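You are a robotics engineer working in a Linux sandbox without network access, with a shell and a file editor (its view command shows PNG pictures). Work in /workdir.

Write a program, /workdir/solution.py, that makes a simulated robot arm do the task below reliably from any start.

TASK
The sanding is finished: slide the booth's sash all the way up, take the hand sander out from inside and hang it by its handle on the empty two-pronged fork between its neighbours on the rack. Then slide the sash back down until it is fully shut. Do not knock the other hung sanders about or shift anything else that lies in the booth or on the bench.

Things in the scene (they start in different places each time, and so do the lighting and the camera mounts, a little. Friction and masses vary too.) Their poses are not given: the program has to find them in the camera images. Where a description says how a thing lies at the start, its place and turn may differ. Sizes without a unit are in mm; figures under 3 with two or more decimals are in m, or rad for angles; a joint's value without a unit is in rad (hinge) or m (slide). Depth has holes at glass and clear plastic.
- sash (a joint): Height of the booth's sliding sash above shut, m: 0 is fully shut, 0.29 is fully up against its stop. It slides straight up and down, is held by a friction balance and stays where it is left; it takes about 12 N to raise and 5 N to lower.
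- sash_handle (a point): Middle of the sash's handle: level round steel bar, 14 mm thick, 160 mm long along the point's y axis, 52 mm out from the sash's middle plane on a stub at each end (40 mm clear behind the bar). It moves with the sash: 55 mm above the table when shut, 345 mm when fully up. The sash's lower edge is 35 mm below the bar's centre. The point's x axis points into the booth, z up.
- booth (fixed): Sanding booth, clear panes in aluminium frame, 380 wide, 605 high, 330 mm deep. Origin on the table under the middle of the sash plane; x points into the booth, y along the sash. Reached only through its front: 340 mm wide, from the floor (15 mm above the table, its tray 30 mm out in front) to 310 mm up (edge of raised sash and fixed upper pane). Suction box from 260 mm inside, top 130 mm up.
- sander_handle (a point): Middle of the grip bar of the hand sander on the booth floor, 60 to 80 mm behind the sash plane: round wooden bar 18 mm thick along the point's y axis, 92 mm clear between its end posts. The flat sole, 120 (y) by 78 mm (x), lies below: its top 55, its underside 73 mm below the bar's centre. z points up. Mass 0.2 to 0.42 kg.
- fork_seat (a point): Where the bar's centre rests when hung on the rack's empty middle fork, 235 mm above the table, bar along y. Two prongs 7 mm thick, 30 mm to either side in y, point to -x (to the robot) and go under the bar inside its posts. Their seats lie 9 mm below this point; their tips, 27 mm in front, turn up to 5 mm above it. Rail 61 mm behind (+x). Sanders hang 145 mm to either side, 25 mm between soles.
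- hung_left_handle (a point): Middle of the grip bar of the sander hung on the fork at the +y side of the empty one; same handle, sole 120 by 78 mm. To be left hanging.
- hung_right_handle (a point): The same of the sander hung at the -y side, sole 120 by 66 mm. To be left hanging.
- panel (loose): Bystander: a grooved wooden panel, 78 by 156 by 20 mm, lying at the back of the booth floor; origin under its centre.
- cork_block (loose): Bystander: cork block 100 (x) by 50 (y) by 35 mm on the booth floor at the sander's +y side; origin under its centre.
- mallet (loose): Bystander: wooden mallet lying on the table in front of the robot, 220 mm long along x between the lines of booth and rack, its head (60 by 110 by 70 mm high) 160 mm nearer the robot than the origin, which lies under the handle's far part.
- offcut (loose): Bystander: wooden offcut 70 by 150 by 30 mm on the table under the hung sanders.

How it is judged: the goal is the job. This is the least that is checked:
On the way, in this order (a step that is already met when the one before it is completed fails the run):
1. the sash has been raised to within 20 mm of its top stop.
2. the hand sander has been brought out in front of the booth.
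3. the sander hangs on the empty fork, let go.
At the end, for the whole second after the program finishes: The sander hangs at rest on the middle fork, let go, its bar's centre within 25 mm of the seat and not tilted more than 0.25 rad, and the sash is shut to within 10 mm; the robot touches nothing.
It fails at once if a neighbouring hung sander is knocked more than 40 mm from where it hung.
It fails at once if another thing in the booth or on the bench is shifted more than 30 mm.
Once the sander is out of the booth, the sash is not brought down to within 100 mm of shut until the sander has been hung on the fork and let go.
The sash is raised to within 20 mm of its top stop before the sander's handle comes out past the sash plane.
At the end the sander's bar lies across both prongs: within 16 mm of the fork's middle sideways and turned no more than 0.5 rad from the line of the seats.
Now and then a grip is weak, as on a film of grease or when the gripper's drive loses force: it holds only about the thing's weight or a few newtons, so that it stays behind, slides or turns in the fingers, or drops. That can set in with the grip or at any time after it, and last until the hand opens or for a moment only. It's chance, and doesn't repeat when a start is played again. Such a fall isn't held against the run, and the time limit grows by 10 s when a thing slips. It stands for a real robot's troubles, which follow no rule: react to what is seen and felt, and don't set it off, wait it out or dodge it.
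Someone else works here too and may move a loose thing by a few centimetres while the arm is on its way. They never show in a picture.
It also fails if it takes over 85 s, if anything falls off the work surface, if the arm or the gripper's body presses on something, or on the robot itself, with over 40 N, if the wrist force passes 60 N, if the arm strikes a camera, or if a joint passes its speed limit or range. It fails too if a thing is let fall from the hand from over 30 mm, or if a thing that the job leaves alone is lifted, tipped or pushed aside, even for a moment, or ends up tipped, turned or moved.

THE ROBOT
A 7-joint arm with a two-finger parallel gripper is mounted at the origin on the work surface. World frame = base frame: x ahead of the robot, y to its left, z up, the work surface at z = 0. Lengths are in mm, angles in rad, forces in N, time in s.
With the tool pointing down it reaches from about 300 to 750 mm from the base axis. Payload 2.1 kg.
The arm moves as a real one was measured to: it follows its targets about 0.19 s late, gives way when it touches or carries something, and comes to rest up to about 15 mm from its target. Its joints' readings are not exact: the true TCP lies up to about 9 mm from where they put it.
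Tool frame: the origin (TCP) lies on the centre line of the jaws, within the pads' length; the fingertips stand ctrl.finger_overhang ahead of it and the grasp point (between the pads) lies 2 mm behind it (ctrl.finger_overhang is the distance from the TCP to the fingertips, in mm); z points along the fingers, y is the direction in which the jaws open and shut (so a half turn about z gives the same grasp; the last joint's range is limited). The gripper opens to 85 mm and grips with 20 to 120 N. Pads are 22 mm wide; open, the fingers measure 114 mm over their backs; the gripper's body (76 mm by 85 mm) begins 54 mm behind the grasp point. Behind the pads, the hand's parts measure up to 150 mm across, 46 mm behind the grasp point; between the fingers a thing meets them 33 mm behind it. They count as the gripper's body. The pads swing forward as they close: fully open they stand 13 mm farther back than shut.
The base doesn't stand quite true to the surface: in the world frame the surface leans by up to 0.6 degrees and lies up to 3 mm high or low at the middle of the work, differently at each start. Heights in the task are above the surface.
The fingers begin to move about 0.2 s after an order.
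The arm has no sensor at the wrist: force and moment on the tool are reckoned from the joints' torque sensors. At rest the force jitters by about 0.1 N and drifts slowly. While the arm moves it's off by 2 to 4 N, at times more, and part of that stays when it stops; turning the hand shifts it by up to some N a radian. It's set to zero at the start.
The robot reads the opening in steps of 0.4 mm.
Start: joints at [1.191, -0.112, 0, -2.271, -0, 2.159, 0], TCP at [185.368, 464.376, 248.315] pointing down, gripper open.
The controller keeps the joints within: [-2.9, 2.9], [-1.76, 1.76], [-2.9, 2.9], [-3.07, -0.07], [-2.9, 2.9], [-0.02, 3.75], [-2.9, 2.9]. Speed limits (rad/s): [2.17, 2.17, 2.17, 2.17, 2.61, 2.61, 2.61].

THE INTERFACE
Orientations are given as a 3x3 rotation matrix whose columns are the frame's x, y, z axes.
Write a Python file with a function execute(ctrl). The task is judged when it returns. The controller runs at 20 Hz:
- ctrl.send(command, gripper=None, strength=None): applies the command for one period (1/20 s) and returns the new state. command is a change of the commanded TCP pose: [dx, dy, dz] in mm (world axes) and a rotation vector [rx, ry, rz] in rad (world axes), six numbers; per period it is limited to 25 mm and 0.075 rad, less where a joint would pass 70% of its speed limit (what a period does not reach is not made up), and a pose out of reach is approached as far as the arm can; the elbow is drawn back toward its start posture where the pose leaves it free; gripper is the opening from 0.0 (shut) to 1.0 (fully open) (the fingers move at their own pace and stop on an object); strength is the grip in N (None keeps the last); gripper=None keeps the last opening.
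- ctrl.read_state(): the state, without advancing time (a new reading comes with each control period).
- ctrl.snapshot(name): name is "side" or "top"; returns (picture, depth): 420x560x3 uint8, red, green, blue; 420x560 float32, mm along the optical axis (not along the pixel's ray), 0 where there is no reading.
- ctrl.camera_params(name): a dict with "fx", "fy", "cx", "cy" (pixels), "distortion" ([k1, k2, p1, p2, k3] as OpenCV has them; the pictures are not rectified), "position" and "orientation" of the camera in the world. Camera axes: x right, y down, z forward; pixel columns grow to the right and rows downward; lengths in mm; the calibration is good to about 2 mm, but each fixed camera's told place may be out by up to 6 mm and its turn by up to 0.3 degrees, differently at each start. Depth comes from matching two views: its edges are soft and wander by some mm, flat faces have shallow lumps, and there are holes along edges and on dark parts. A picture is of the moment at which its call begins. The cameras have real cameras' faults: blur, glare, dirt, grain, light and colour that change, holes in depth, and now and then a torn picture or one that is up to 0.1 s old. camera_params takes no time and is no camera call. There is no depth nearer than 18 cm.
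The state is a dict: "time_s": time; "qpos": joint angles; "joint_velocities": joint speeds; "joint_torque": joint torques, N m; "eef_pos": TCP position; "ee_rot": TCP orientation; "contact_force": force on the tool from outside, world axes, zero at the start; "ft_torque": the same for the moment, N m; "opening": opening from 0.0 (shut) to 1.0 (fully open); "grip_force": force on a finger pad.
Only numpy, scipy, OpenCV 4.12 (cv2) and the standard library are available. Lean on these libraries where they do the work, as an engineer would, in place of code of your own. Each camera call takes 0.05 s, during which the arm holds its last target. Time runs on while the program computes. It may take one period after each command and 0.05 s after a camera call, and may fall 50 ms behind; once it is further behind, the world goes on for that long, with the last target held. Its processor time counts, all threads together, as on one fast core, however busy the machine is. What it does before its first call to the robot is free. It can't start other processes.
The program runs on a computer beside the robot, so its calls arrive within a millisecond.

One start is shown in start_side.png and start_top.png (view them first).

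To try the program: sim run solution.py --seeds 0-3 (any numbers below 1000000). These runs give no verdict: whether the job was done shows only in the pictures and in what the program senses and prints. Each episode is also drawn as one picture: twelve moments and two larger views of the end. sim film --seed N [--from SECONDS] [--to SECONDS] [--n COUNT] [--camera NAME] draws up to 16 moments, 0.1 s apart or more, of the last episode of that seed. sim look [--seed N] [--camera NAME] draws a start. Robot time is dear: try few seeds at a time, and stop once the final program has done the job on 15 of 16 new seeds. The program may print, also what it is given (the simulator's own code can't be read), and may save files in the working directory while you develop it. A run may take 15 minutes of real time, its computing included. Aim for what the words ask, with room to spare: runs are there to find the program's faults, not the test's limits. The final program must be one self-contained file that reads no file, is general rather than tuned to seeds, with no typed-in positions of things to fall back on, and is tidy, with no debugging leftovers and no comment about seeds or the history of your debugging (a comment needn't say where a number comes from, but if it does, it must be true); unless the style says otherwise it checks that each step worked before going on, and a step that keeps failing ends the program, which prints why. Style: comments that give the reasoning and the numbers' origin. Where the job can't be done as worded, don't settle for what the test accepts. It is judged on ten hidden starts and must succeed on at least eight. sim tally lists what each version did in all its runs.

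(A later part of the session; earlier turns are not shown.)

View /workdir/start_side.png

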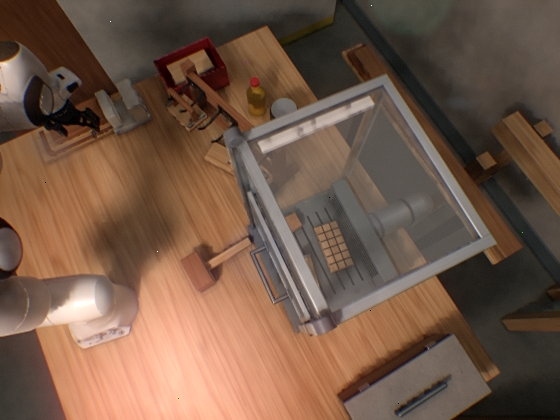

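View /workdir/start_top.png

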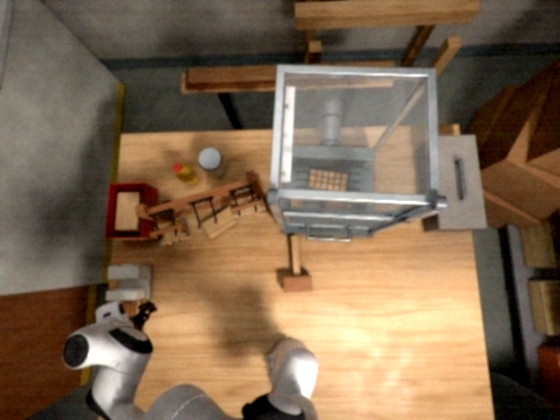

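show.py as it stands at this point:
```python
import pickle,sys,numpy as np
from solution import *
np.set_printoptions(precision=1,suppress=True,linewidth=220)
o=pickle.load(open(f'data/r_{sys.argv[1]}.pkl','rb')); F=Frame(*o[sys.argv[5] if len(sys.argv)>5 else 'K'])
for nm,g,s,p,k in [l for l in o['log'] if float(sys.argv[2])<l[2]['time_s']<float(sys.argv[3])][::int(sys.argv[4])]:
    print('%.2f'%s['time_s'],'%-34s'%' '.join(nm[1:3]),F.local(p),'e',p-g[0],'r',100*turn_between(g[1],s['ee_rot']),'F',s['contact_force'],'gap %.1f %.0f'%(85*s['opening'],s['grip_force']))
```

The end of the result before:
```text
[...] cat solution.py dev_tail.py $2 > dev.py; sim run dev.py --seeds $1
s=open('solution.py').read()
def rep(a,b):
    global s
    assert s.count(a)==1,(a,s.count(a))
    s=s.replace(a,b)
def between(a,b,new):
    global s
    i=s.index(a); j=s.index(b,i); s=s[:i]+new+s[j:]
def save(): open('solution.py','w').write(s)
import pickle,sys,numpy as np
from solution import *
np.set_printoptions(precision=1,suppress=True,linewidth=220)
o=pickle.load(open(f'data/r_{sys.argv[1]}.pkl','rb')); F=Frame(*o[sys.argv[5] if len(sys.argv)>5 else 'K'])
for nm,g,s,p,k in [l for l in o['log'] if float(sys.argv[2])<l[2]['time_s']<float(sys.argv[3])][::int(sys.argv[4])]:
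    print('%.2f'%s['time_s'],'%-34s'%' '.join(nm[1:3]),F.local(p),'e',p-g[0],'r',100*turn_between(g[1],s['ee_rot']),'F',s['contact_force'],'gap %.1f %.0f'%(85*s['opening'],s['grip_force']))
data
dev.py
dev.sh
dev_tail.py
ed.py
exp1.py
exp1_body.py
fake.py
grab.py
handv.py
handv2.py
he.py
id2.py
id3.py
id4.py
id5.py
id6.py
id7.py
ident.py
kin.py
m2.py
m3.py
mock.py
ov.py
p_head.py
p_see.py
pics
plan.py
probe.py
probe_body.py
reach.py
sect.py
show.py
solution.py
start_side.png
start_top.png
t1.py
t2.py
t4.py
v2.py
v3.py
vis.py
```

```bash
cd /workdir && ls -lt data/r_* | head -8; python3 - <<'E'
import pickle,glob,os,numpy as np
fs=sorted(glob.glob('data/r_*.pkl'),key=os.path.getmtime)[-9:]
for f in fs:
    o=pickle.load(open(f,'rb'))
    ts=[l[2]['time_s'] for l in o['log'] if any('put_down' in n for n in l[0])]
    print(f,np.round(o['B'],2),np.round(o['K'],2),o['log'][-1][2]['time_s'],ts[:1],ts[-1:])
E
```

View /workdir/start_top.png

View /workdir/start_side.png

```text
-rw-r--r-- 1 agent agent 19694082 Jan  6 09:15 data/r_5770.pkl
-rw-r--r-- 1 agent agent 19667148 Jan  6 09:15 data/r_4766.pkl
-rw-r--r-- 1 agent agent 17199016 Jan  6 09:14 data/r_5461.pkl
-rw-r--r-- 1 agent agent 17219671 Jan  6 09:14 data/r_4877.pkl
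-rw-r--r-- 1 agent agent 17213409 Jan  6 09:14 data/r_4735.pkl
-rw-r--r-- 1 agent agent 17185224 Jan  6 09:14 data/r_5597.pkl
-rw-r--r-- 1 agent agent 19704718 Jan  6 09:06 data/r_5386.pkl
-rw-r--r-- 1 agent agent 17216992 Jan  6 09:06 data/r_4723.pkl
data/r_5129.pkl [ 5.1290e+02  2.6357e+02 -7.0000e-02] [ 5.4687e+02 -2.8534e+02 -1.0000e-02] 49.575 [] []
data/r_4723.pkl [ 4.7232e+02  2.1661e+02 -6.0000e-02] [ 4.7657e+02 -2.6399e+02 -1.0000e-02] 48.5 [] []
data/r_5386.pkl [ 5.3863e+02 -1.5580e+02  1.0000e-02] [ 4.9223e+02  3.1890e+02 -2.0000e-02] 57.1583 [] []
data/r_5597.pkl [ 5.5973e+02  2.0788e+02 -2.0000e-02] [ 4.8522e+02 -2.5176e+02  2.0000e-02] 45.8333 [] []
data/r_4735.pkl [ 4.7345e+02 -2.4341e+02 -4.0000e-02] [ 5.1761e+02  2.8672e+02 -1.8000e-01] 47.4917 [] []
data/r_4877.pkl [4.8771e+02 3.1970e+02 4.0000e-02] [ 5.0778e+02 -2.9393e+02 -1.2000e-01] 47.925 [] []
data/r_5461.pkl [ 5.4614e+02 -3.1301e+02 -4.0000e-02] [ 5.3248e+02  1.8459e+02 -1.4000e-01] 46.4833 [] []
data/r_4766.pkl [ 4.7664e+02  2.8157e+02 -5.0000e-02] [ 4.9282e+02 -2.4356e+02 -9.0000e-02] 54.2333 [27.1833] [29.7333]
data/r_5770.pkl [ 5.7697e+02 -2.5249e+02  5.0000e-02] [5.4672e+02 2.6225e+02 1.0000e-02] 55.475 [27.525] [30.675]
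```

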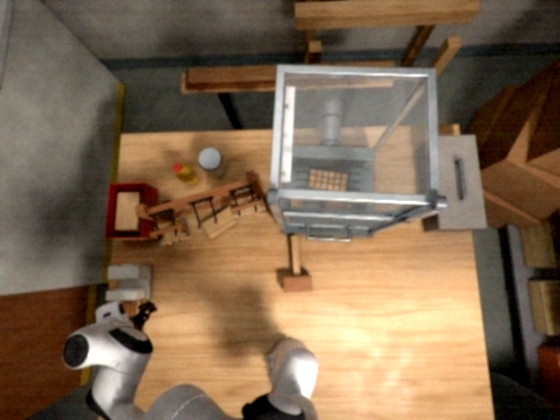

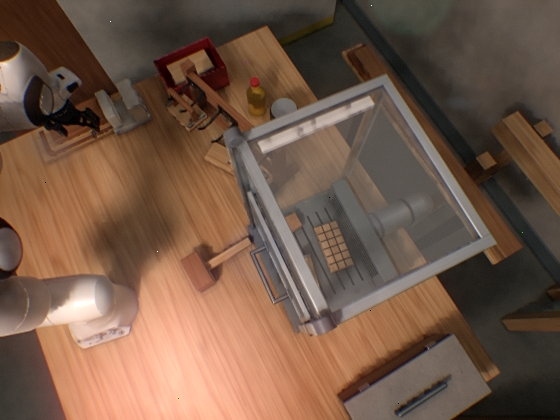

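```bash
cd /workdir && python3 show.py 4766 25.5 31 2 B; echo; python3 show.py 5770 26 31.5 2 B
```

```text
25.53 settle:628 close_on_sander:847     [-114.1  -36.9   70.9] e [-0.9 -4.2  1.7] r [3.2 3.3 2.1] F [5.7 0.7 0. ] gap 67.9 0
25.63 settle:628 close_on_sander:847     [-112.   -37.2   66.6] e [ 1.2 -4.6 -2.6] r [3.1 3.4 2. ] F [5.2 0.  0.5] gap 67.9 0
25.73 settle:628 close_on_sander:847     [-111.3  -35.6   65.4] e [ 2.  -3.  -3.8] r [3.2 3.1 1.9] F [ 3.9 -0.4 -0.1] gap 67.9 0
25.83 settle:628 close_on_sander:847     [-112.   -32.2   66.2] e [ 1.4  0.4 -3. ] r [3.4 2.9 1.9] F [4.1 0.7 1. ] gap 67.9 0
25.93 settle:628 close_on_sander:847     [-113.3  -29.2   66.7] e [ 0.3  3.5 -2.5] r [3.5 2.8 2. ] F [4.2 1.  0.8] gap 67.9 0
26.03 settle:628 close_on_sander:847     [-114.   -28.1   66.7] e [-0.3  4.6 -2.5] r [3.5 2.8 2. ] F [4.  1.2 0.8] gap 67.9 0
26.13 settle:628 close_on_sander:847     [-113.5  -28.8   66.6] e [ 0.1  3.9 -2.6] r [3.4 2.8 1.7] F [4.7 0.6 0.1] gap 67.9 0
26.23 settle:628 close_on_sander:847     [-112.6  -30.    66.6] e [ 1.   2.6 -2.6] r [3.4 2.8 1.4] F [5.  0.6 0.7] gap 67.9 0
26.33 grip:655 close_on_sander:850       [-111.9  -30.9   66.6] e [ 1.6  1.7 -2.6] r [3.4 2.7 1.3] F [5.5 0.3 0.1] gap 67.9 0
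26.43 wait:635 grip:656                  [-111.6  -31.1   66.7] e [ 1.9  1.5 -2.5] r [3.4 2.7 1.2] F [5.1 0.3 0.2] gap 67.9 0
26.53 wait:635 grip:656                  [-111.4  -30.8   67. ] e [ 2.1  1.8 -2.2] r [3.5 2.7 1.1] F [5.6 0.7 0.3] gap 62.1 0
26.63 grip:659 close_on_sander:850       [-111.3  -30.4   67.3] e [ 2.3  2.2 -1.9] r [3.5 2.7 1.1] F [5.4 0.7 0.2] gap 47.7 0
26.73 grip:659 close_on_sander:850       [-111.1  -30.2   67.4] e [ 2.5  2.4 -1.8] r [3.5 2.7 1.1] F [5.3 0.7 0. ] gap 32.4 0
26.83 grip:659 close_on_sander:850       [-110.9  -30.1   67.5] e [ 2.6  2.4 -1.7] r [3.5 2.8 1.1] F [ 4.1 -0.1  1.6] gap 17.5 9
26.93 grip:659 close_on_sander:850       [-111.3  -30.1   67.3] e [ 2.2  2.5 -1.9] r [3.5 2.8 1.2] F [3.3 0.2 0.8] gap 16.0 68
27.03 grip:659 close_on_sander:850       [-111.3  -30.1   67.3] e [ 2.2  2.5 -1.9] r [3.5 2.8 1.2] F [ 3.8  0.7 -0.9] gap 16.0 68
27.13 follow:616 pick_and_hang:946       [-111.3  -30.1   67.2] e [ 2.2  2.5 -8.7] r [3.4 2.8 1.2] F [ 4.1  0.7 -1.5] gap 17.2 23
27.23 follow:616 put_down_here:958       [-111.6  -30.2   67.1] e [ 1.7  9.1 -8.1] r [3.3 2.6 0.8] F [ 4.4  0.5 -1.4] gap 17.2 17
27.33 follow:616 put_down_here:958       [-111.7  -30.    68.2] e [ 1.3 25.  -5.2] r [2.7 2.  0.5] F [2.3 2.5 0.8] gap 16.4 69
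27.43 follow:616 put_down_here:958       [-111.3  -33.4   69.4] e [ 0.9 43.5 -1.6] r [1.2 1.4 0.1] F [ 3.8  3.9 -1.3] gap 16.0 68
27.53 follow:616 put_down_here:958       [-109.7  -45.3   69. ] e [ 1.4 48.8  0.1] r [-0.3  1.1 -0.1] F [ 3.8  3.7 -0.2] gap 16.0 68
27.63 follow:616 put_down_here:958       [-105.7  -63.9   69.3] e [ 4.1 41.7  1.7] r [-0.9  0.7 -0.4] F [4.8 2.1 0.6] gap 16.0 68
27.73 follow:616 put_down_here:958       [-101.6  -84.7   69.3] e [ 6.9 25.   2.3] r [-1.1  0.3 -0.4] F [5.4 0.5 1.6] gap 16.0 68
27.83 wait:635 put_down_here:959         [-100.3 -100.8   69.2] e [7.3 8.9 2.2] r [-1.1  0.1 -0.4] F [4.9 0.9 1.1] gap 16.0 68
27.93 wait:635 put_down_here:959         [-101.8 -108.5   69.2] e [5.5 1.3 2.2] r [-1.   0.1 -0.4] F [ 5.7  1.6 -0. ] gap 16.0 68
28.03 wait:635 put_down_here:959         [-103.5 -110.3   69.3] e [ 3.7 -0.4  2.3] r [-0.9  0.2 -0.4] F [5.7 0.9 0.3] gap 16.0 68
28.13 follow:616 relax:640               [-104.1 -110.4   69.3] e [-0.2 -0.   0. ] r [-0.8  0.3 -0.5] F [5.6 1.2 0.7] gap 16.0 68
28.23 open:651 let_go:855                [-104.  -110.4   69.4] e [-0.  -0.   0.1] r [-0.7  0.3 -0.4] F [4.7 1.3 0.8] gap 16.0 68
28.33 open:651 let_go:855                [-103.8 -110.4   69.4] e [0.1 0.  0.2] r [-0.6  0.4 -0.4] F [4.7 1.3 0.9] gap 16.0 68
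28.43 open:651 let_go:855                [-103.9 -110.5   69.3] e [ 0.  -0.1  0.1] r [-0.6  0.5 -0.3] F [5.  1.8 0.6] gap 29.4 0
28.53 open:651 let_go:855                [-103.8 -110.8   69.3] e [ 0.1 -0.4  0. ] r [-0.6  0.4 -0.3] F [5.2 1.6 1.3] gap 43.5 0
28.63 follow:616 lost:967                [-103.5 -110.9   69.5] e [ 2.2  0.3 -6.3] r [-0.5  0.4 -0.3] F [5.  1.7 0.7] gap 43.8 0
28.73 follow:616 lost:967                [-103.2 -110.8   69.9] e [  6.5   2.5 -20.4] r [-0.3  0.2 -0.2] F [ 4.7  1.8 -0.5] gap 43.8 0
28.83 follow:616 lost:967                [-103.  -110.3   72.7] e [ 11.3   5.1 -33.8] r [-0.2  0.1 -0.1] F [ 4.3  1.2 -0.5] gap 43.8 0
28.93 follow:616 lost:967                [-104.4 -111.1   79.4] e [ 13.5   6.1 -40.1] r [-0.5  0.8 -0.2] F [ 4.   1.5 -0.7] gap 43.8 0
29.03 follow:616 lost:967                [-106.7 -112.    91.8] e [ 13.1   6.4 -34.8] r [-0.4  1.2 -0.4] F [ 4.8  0.7 -0.4] gap 43.8 0
29.13 follow:616 clear_view:975          [-109.4 -112.7  107.8] e [ 10.4   5.8 -25.5] r [ 0.   1.7 -1.5] F [5.2 0.1 1.5] gap 43.8 0
29.23 follow:616 clear_view:975          [-112.6 -113.4  122.6] e [  7.1   5.2 -26.4] r [ 0.7  2.5 -3.3] F [4.2 0.2 0.6] gap 43.8 0
29.33 follow:616 clear_view:975          [-116.  -114.3  133.9] e [  3.7   4.5 -39.9] r [ 1.   4.1 -5.3] F [ 4.1  0.3 -0.5] gap 43.8 0
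29.43 follow:616 clear_view:975          [-118.1 -115.3  145.3] e [  1.5   3.7 -51.4] r [ 0.7  5.3 -6. ] F [ 4.4  1.3 -0.2] gap 43.8 0
29.53 follow:616 clear_view:975          [-118.9 -115.8  161.1] e [  0.7   3.2 -52.9] r [ 0.5  5.4 -5.6] F [ 4.5  1.1 -0.5] gap 43.8 0
29.63 follow:616 clear_view:975          [-118.8 -116.6  181.6] e [  0.8   2.4 -44.1] r [ 0.5  4.5 -4.7] F [3.9 0.4 0.9] gap 43.8 0
29.73 follow:616 clear_view:975          [-118.1 -117.7  203.6] e [  1.4   1.2 -26.4] r [ 0.8  2.9 -3.4] F [4.9 0.  1.4] gap 43.8 0
29.83 settle:628 look:698                [-118.2 -118.9  222. ] e [ 1.2  0.1 -8. ] r [ 1.4  1.1 -2.2] F [3.3 0.  1.8] gap 43.8 0
29.93 settle:628 look:698                [-119.1 -119.7  233.1] e [ 0.3 -0.6  3.1] r [ 1.8  0.1 -1.7] F [3.9 1.  2.5] gap 43.8 0
30.03 settle:628 look:698                [-119.4 -119.8  237.4] e [ 0.  -0.7  7.4] r [ 1.9 -0.3 -1.4] F [3.9 1.  2. ] gap 43.8 0
30.13 settle:628 look:698                [-120.2 -120.   236.5] e [-0.8 -1.   6.5] r [ 1.7  0.  -1.3] F [4.5 1.  1. ] gap 43.8 0
30.23 settle:628 look:698                [-121.8 -120.6  234.1] e [-2.5 -1.4  4.1] r [ 1.4  0.3 -1.2] F [5.2 0.  0.6] gap 43.8 0
30.33 settle:628 look:698                [-123.  -121.   232.4] e [-3.7 -1.8  2.4] r [ 1.3  0.5 -1.1] F [5.  0.7 1.1] gap 43.8 0
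30.43 settle:628 look:698                [-123.3 -121.2  231.6] e [-4.  -1.9  1.6] r [ 1.2  0.7 -1.1] F [4.6 1.1 1.4] gap 43.8 0
30.83 start_opening:644 pick_and_hang:933 [-123.8 -121.6  229. ] e [-4.5 -2.3 -1. ] r [ 0.8  1.2 -1.1] F [4.1 1.1 1.5] gap 43.8 0
30.93 follow:616 pick_and_hang:934       [-123.8 -121.6  229. ] e [-4.4 -2.4  5.7] r [ 0.9  0.9 -0.1] F [3.9 1.1 1.7] gap 43.8 0

26.02 follow:616 close_on_sander:846     [-127.7    0.5   95.1] e [-10.1   5.7  25.2] r [0.3 2.2 0.2] F [-7.2 -0.3 -1.5] gap 67.9 0
26.12 settle:628 close_on_sander:847     [-126.2    0.4   85.1] e [-8.6  5.6 15.3] r [0.3 2.5 0.2] F [-7.5 -0.1 -2.7] gap 67.9 0
26.23 settle:628 close_on_sander:847     [-124.2   -0.3   76.6] e [-6.6  5.   6.7] r [0.5 2.8 0.3] F [-7.2  0.2 -1.7] gap 67.9 0
26.32 settle:628 close_on_sander:847     [-122.3   -1.4   71.6] e [-4.6  4.   1.7] r [0.7 2.9 0.3] F [-7.3  0.2 -1.7] gap 67.9 0
26.43 settle:628 close_on_sander:847     [-120.5   -2.9   70. ] e [-2.8  2.6  0.1] r [0.7 2.8 0.2] F [-7.   0.6 -1.7] gap 67.9 0
26.52 settle:628 close_on_sander:847     [-118.9   -4.4   70.5] e [-1.1  1.2  0.6] r [0.6 2.5 0.1] F [-7.1  0.9 -2.1] gap 67.9 0
26.62 settle:628 close_on_sander:847     [-117.8   -5.4   71.4] e [-0.   0.3  1.5] r [ 0.6  2.3 -0. ] F [-7.5  0.2 -2.2] gap 67.9 0
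26.73 wait:635 grip:656                  [-117.5   -5.5   71.7] e [0.3 0.1 1.8] r [ 0.7  2.2 -0. ] F [-7.7  0.1 -2.2] gap 67.9 0
26.82 wait:635 grip:656                  [-117.4   -5.3   71.6] e [0.4 0.3 1.8] r [ 0.8  2.2 -0. ] F [-7.8  0.4 -1.9] gap 67.9 0
26.93 wait:635 grip:656                  [-117.3   -5.1   71.6] e [0.5 0.5 1.7] r [ 0.9  2.1 -0. ] F [-7.8  0.6 -2.1] gap 54.9 0
27.02 grip:659 close_on_sander:850       [-117.2   -5.    71.6] e [0.6 0.6 1.8] r [ 1.   2.1 -0.1] F [-8.3  0.4 -1.7] gap 40.0 0
27.12 grip:659 close_on_sander:850       [-117.1   -4.9   71.6] e [0.6 0.7 1.7] r [ 1.   2.1 -0.1] F [-10.6   1.7  -1.1] gap 24.8 1
27.23 grip:659 close_on_sander:850       [-117.4   -5.2   71.4] e [0.4 0.5 1.6] r [ 1.1  2.1 -0.2] F [-9.9  0.7 -0.4] gap 16.0 68
27.32 grip:659 close_on_sander:850       [-117.4   -5.2   71.3] e [0.4 0.5 1.4] r [ 1.2  2.  -0.2] F [-10.5   0.7  -0.3] gap 16.0 68
27.43 follow:616 pick_and_hang:946       [-117.4   -5.1   71.2] e [ 0.3  0.5 -0.9] r [ 1.3  2.  -0.3] F [-8.4  0.3 -3.8] gap 16.4 52
27.52 follow:616 put_down_here:958       [-117.6   -5.1   70.8] e [ 0.2  2.8 -5.7] r [ 1.3  2.  -0.3] F [-9.1  0.8 -2.7] gap 17.5 9
27.62 follow:616 put_down_here:958       [-117.8   -5.3   70.8] e [-0.  13.8 -5.1] r [ 1.2  1.8 -0.2] F [-8.6  1.5 -2.1] gap 17.5 8
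27.73 follow:616 put_down_here:958       [-117.8   -6.5   71.2] e [-0.  32.8 -3.8] r [ 0.8  1.2 -0.2] F [-8.2  2.1 -3.3] gap 17.5 8
27.82 follow:616 put_down_here:958       [-117.9  -12.8   73.3] e [ 0.2 54.1 -0.4] r [-0.   0.3 -0.4] F [-7.7  1.2 -5.4] gap 16.0 68
27.93 follow:616 put_down_here:958       [-118.   -25.7   75.5] e [ 0.6 65.2  3. ] r [-0.5  0.  -0.8] F [-7.7  0.7 -5.1] gap 16.0 68
28.02 follow:616 put_down_here:958       [-119.7  -47.8   76. ] e [-0.1 61.6  4.5] r [-0.6  0.  -1.2] F [-7.5  1.4 -6.3] gap 16.0 68
28.12 follow:616 put_down_here:958       [-122.3  -75.    75.3] e [-1.5 47.4  4.3] r [-0.6  0.2 -1.7] F [-6.5 -0.6 -5.7] gap 16.0 68
28.23 follow:616 put_down_here:958       [-124.7 -100.2   73.5] e [-2.8 24.7  6.5] r [-0.3  0.2 -1.7] F [-8.1 -1.1 -2.2] gap 16.0 69
28.32 wait:635 put_down_here:959         [-124.1 -117.4   73.5] e [-1.4  7.5  6.5] r [-0.1  0.1 -1.7] F [-7.9  2.4  3. ] gap 16.0 69
28.43 wait:635 put_down_here:959         [-122.2 -124.9   73.5] e [0.8 0.  6.5] r [ 0.   0.1 -1.5] F [-9.7  2.7  4.2] gap 16.0 69
28.52 wait:635 put_down_here:959         [-121.3 -126.1   73.6] e [ 1.8 -1.1  6.6] r [-0.1  0.1 -1.3] F [-9.3  2.   2.8] gap 16.0 69
28.62 follow:616 relax:640               [-121.3 -126.1   73.5] e [ 0.3 -0.2  0.9] r [-0.2  0.2 -1.1] F [-9.1  1.9  1.8] gap 16.0 69
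28.73 start_opening:644 open:647         [-121.1 -126.3   73.6] e [ 0.2 -0.2  0.1] r [-0.3  0.2 -0.8] F [-9.   0.9 -1.1] gap 16.0 69
28.82 open:651 let_go:855                [-120.8 -126.6   73.7] e [ 0.4 -0.5  0.2] r [-0.4  0.3 -0.4] F [-9.1  1.2 -1.1] gap 16.0 69
28.93 open:651 let_go:855                [-120.6 -126.9   73.8] e [ 0.8 -0.7  0.2] r [-0.4  0.4 -0.2] F [-7.9  0.4 -2.6] gap 21.7 0
29.02 open:651 let_go:855                [-119.5 -127.3   73.7] e [ 1.8 -1.1  0.2] r [-0.5  0.2  0. ] F [-7.4  0.3 -2.4] gap 36.6 0
29.12 follow:616 lost:967                [-118.  -128.    74.3] e [ 3.9 -1.7 -1.4] r [-0.6  0.   0.2] F [-6.4 -0.1 -2.1] gap 43.8 0
29.23 follow:616 lost:967                [-117.2 -128.4   74.7] e [  7.1  -1.7 -12. ] r [-0.7 -0.1  0.3] F [-6.6  0.3 -1.9] gap 43.8 0
29.32 follow:616 lost:967                [-117.2 -129.    75.1] e [ 10.8  -1.8 -28.2] r [-0.7 -0.   0.4] F [-7.   0.5 -2.9] gap 43.8 0
29.43 follow:616 lost:967                [-118.1 -130.2   77.6] e [ 13.5  -2.6 -41.3] r [-0.5  0.1  0.7] F [-7.3  0.1 -4.1] gap 43.8 0
29.52 follow:616 lost:967                [-119.8 -131.6   86.5] e [ 14.2  -3.7 -42.8] r [-0.2  0.1  0.9] F [-7.1 -0.5 -2.4] gap 43.8 0
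29.62 follow:616 clear_view:975          [-121.7 -133.   102. ] e [ 13.2  -5.2 -31. ] r [-0.  -0.1  1.8] F [-6.8 -0.5 -1.5] gap 43.8 0
29.73 follow:616 clear_view:975          [-123.2 -134.5  119.2] e [ 13.1  -6.7 -18.4] r [ 0.2 -0.   5.3] F [-8.2 -0.3 -0.9] gap 43.8 0
29.82 follow:616 clear_view:975          [-124.1 -135.7  132.3] e [ 14.7  -7.9 -13.6] r [ 0.4  0.6 10.3] F [-7.7 -0.9 -1.4] gap 43.8 0
29.93 follow:616 clear_view:975          [-126.1 -134.8  138.9] e [ 16.1  -7.1 -19. ] r [ 1.9  2.3 16.3] F [-8.1 -0.8 -1.4] gap 43.8 0
30.02 follow:616 clear_view:975          [-129.8 -131.8  142.7] e [ 16.2  -4.3 -28.7] r [ 3.3  3.7 20.7] F [-6.5  1.2 -2.9] gap 43.8 0
30.12 follow:616 clear_view:975          [-133.7 -131.9  149.1] e [ 16.2  -4.5 -35.7] r [ 4.   4.1 22.4] F [-7.6  0.8 -3.1] gap 43.8 0
30.23 follow:616 clear_view:975          [-138.1 -133.3  160. ] e [ 15.7  -6.1 -38. ] r [ 4.3  4.1 22.9] F [-6.6  1.3 -1.9] gap 43.8 0
30.32 follow:616 clear_view:975          [-142.5 -134.1  174.4] e [ 14.6  -7.1 -34.7] r [ 4.3  3.8 21.4] F [-6.5  2.1 -3.1] gap 43.8 0
30.43 follow:616 clear_view:975          [-146.6 -133.1  190. ] e [ 13.   -6.4 -28. ] r [ 4.1  3.3 18.8] F [-6.9  1.4 -1.6] gap 43.8 0
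30.52 follow:616 clear_view:975          [-150.5 -130.8  204.1] e [ 10.9  -4.2 -20.5] r [ 3.9  2.7 15.6] F [-6.9  2.5 -1.2] gap 43.8 0
30.62 follow:616 clear_view:975          [-154.7 -128.4  215.1] e [  8.   -2.  -13.8] r [ 3.7  2.1 12. ] F [-6.7  3.3 -2.2] gap 43.8 0
30.73 settle:628 look:698                [-158.7 -126.8  222.7] e [ 4.2 -0.6 -7.3] r [3.4 1.4 7.5] F [-7.   1.6 -1.4] gap 43.8 0
30.82 settle:628 look:698                [-161.5 -125.6  227.3] e [ 1.3  0.4 -2.7] r [3.1 1.  4.2] F [-5.3  3.2 -1.6] gap 43.8 0
30.93 settle:628 look:698                [-163.2 -124.9  229.4] e [-0.4  1.1 -0.6] r [3.  0.9 2.7] F [-6.2  2.9 -1.8] gap 43.8 0
31.32 start_opening:644 pick_and_hang:933 [-163.9 -124.8  229.6] e [-1.1  1.2 -0.4] r [3.  0.9 1.7] F [-6.5  3.6 -2.4] gap 43.8 0
31.43 follow:616 pick_and_hang:934       [-163.9 -124.8  229.6] e [-2.2  0.9  1.1] r [ 2.8  0.4 -0.6] F [-6.6  3.5 -2.2] gap 43.8 0
```

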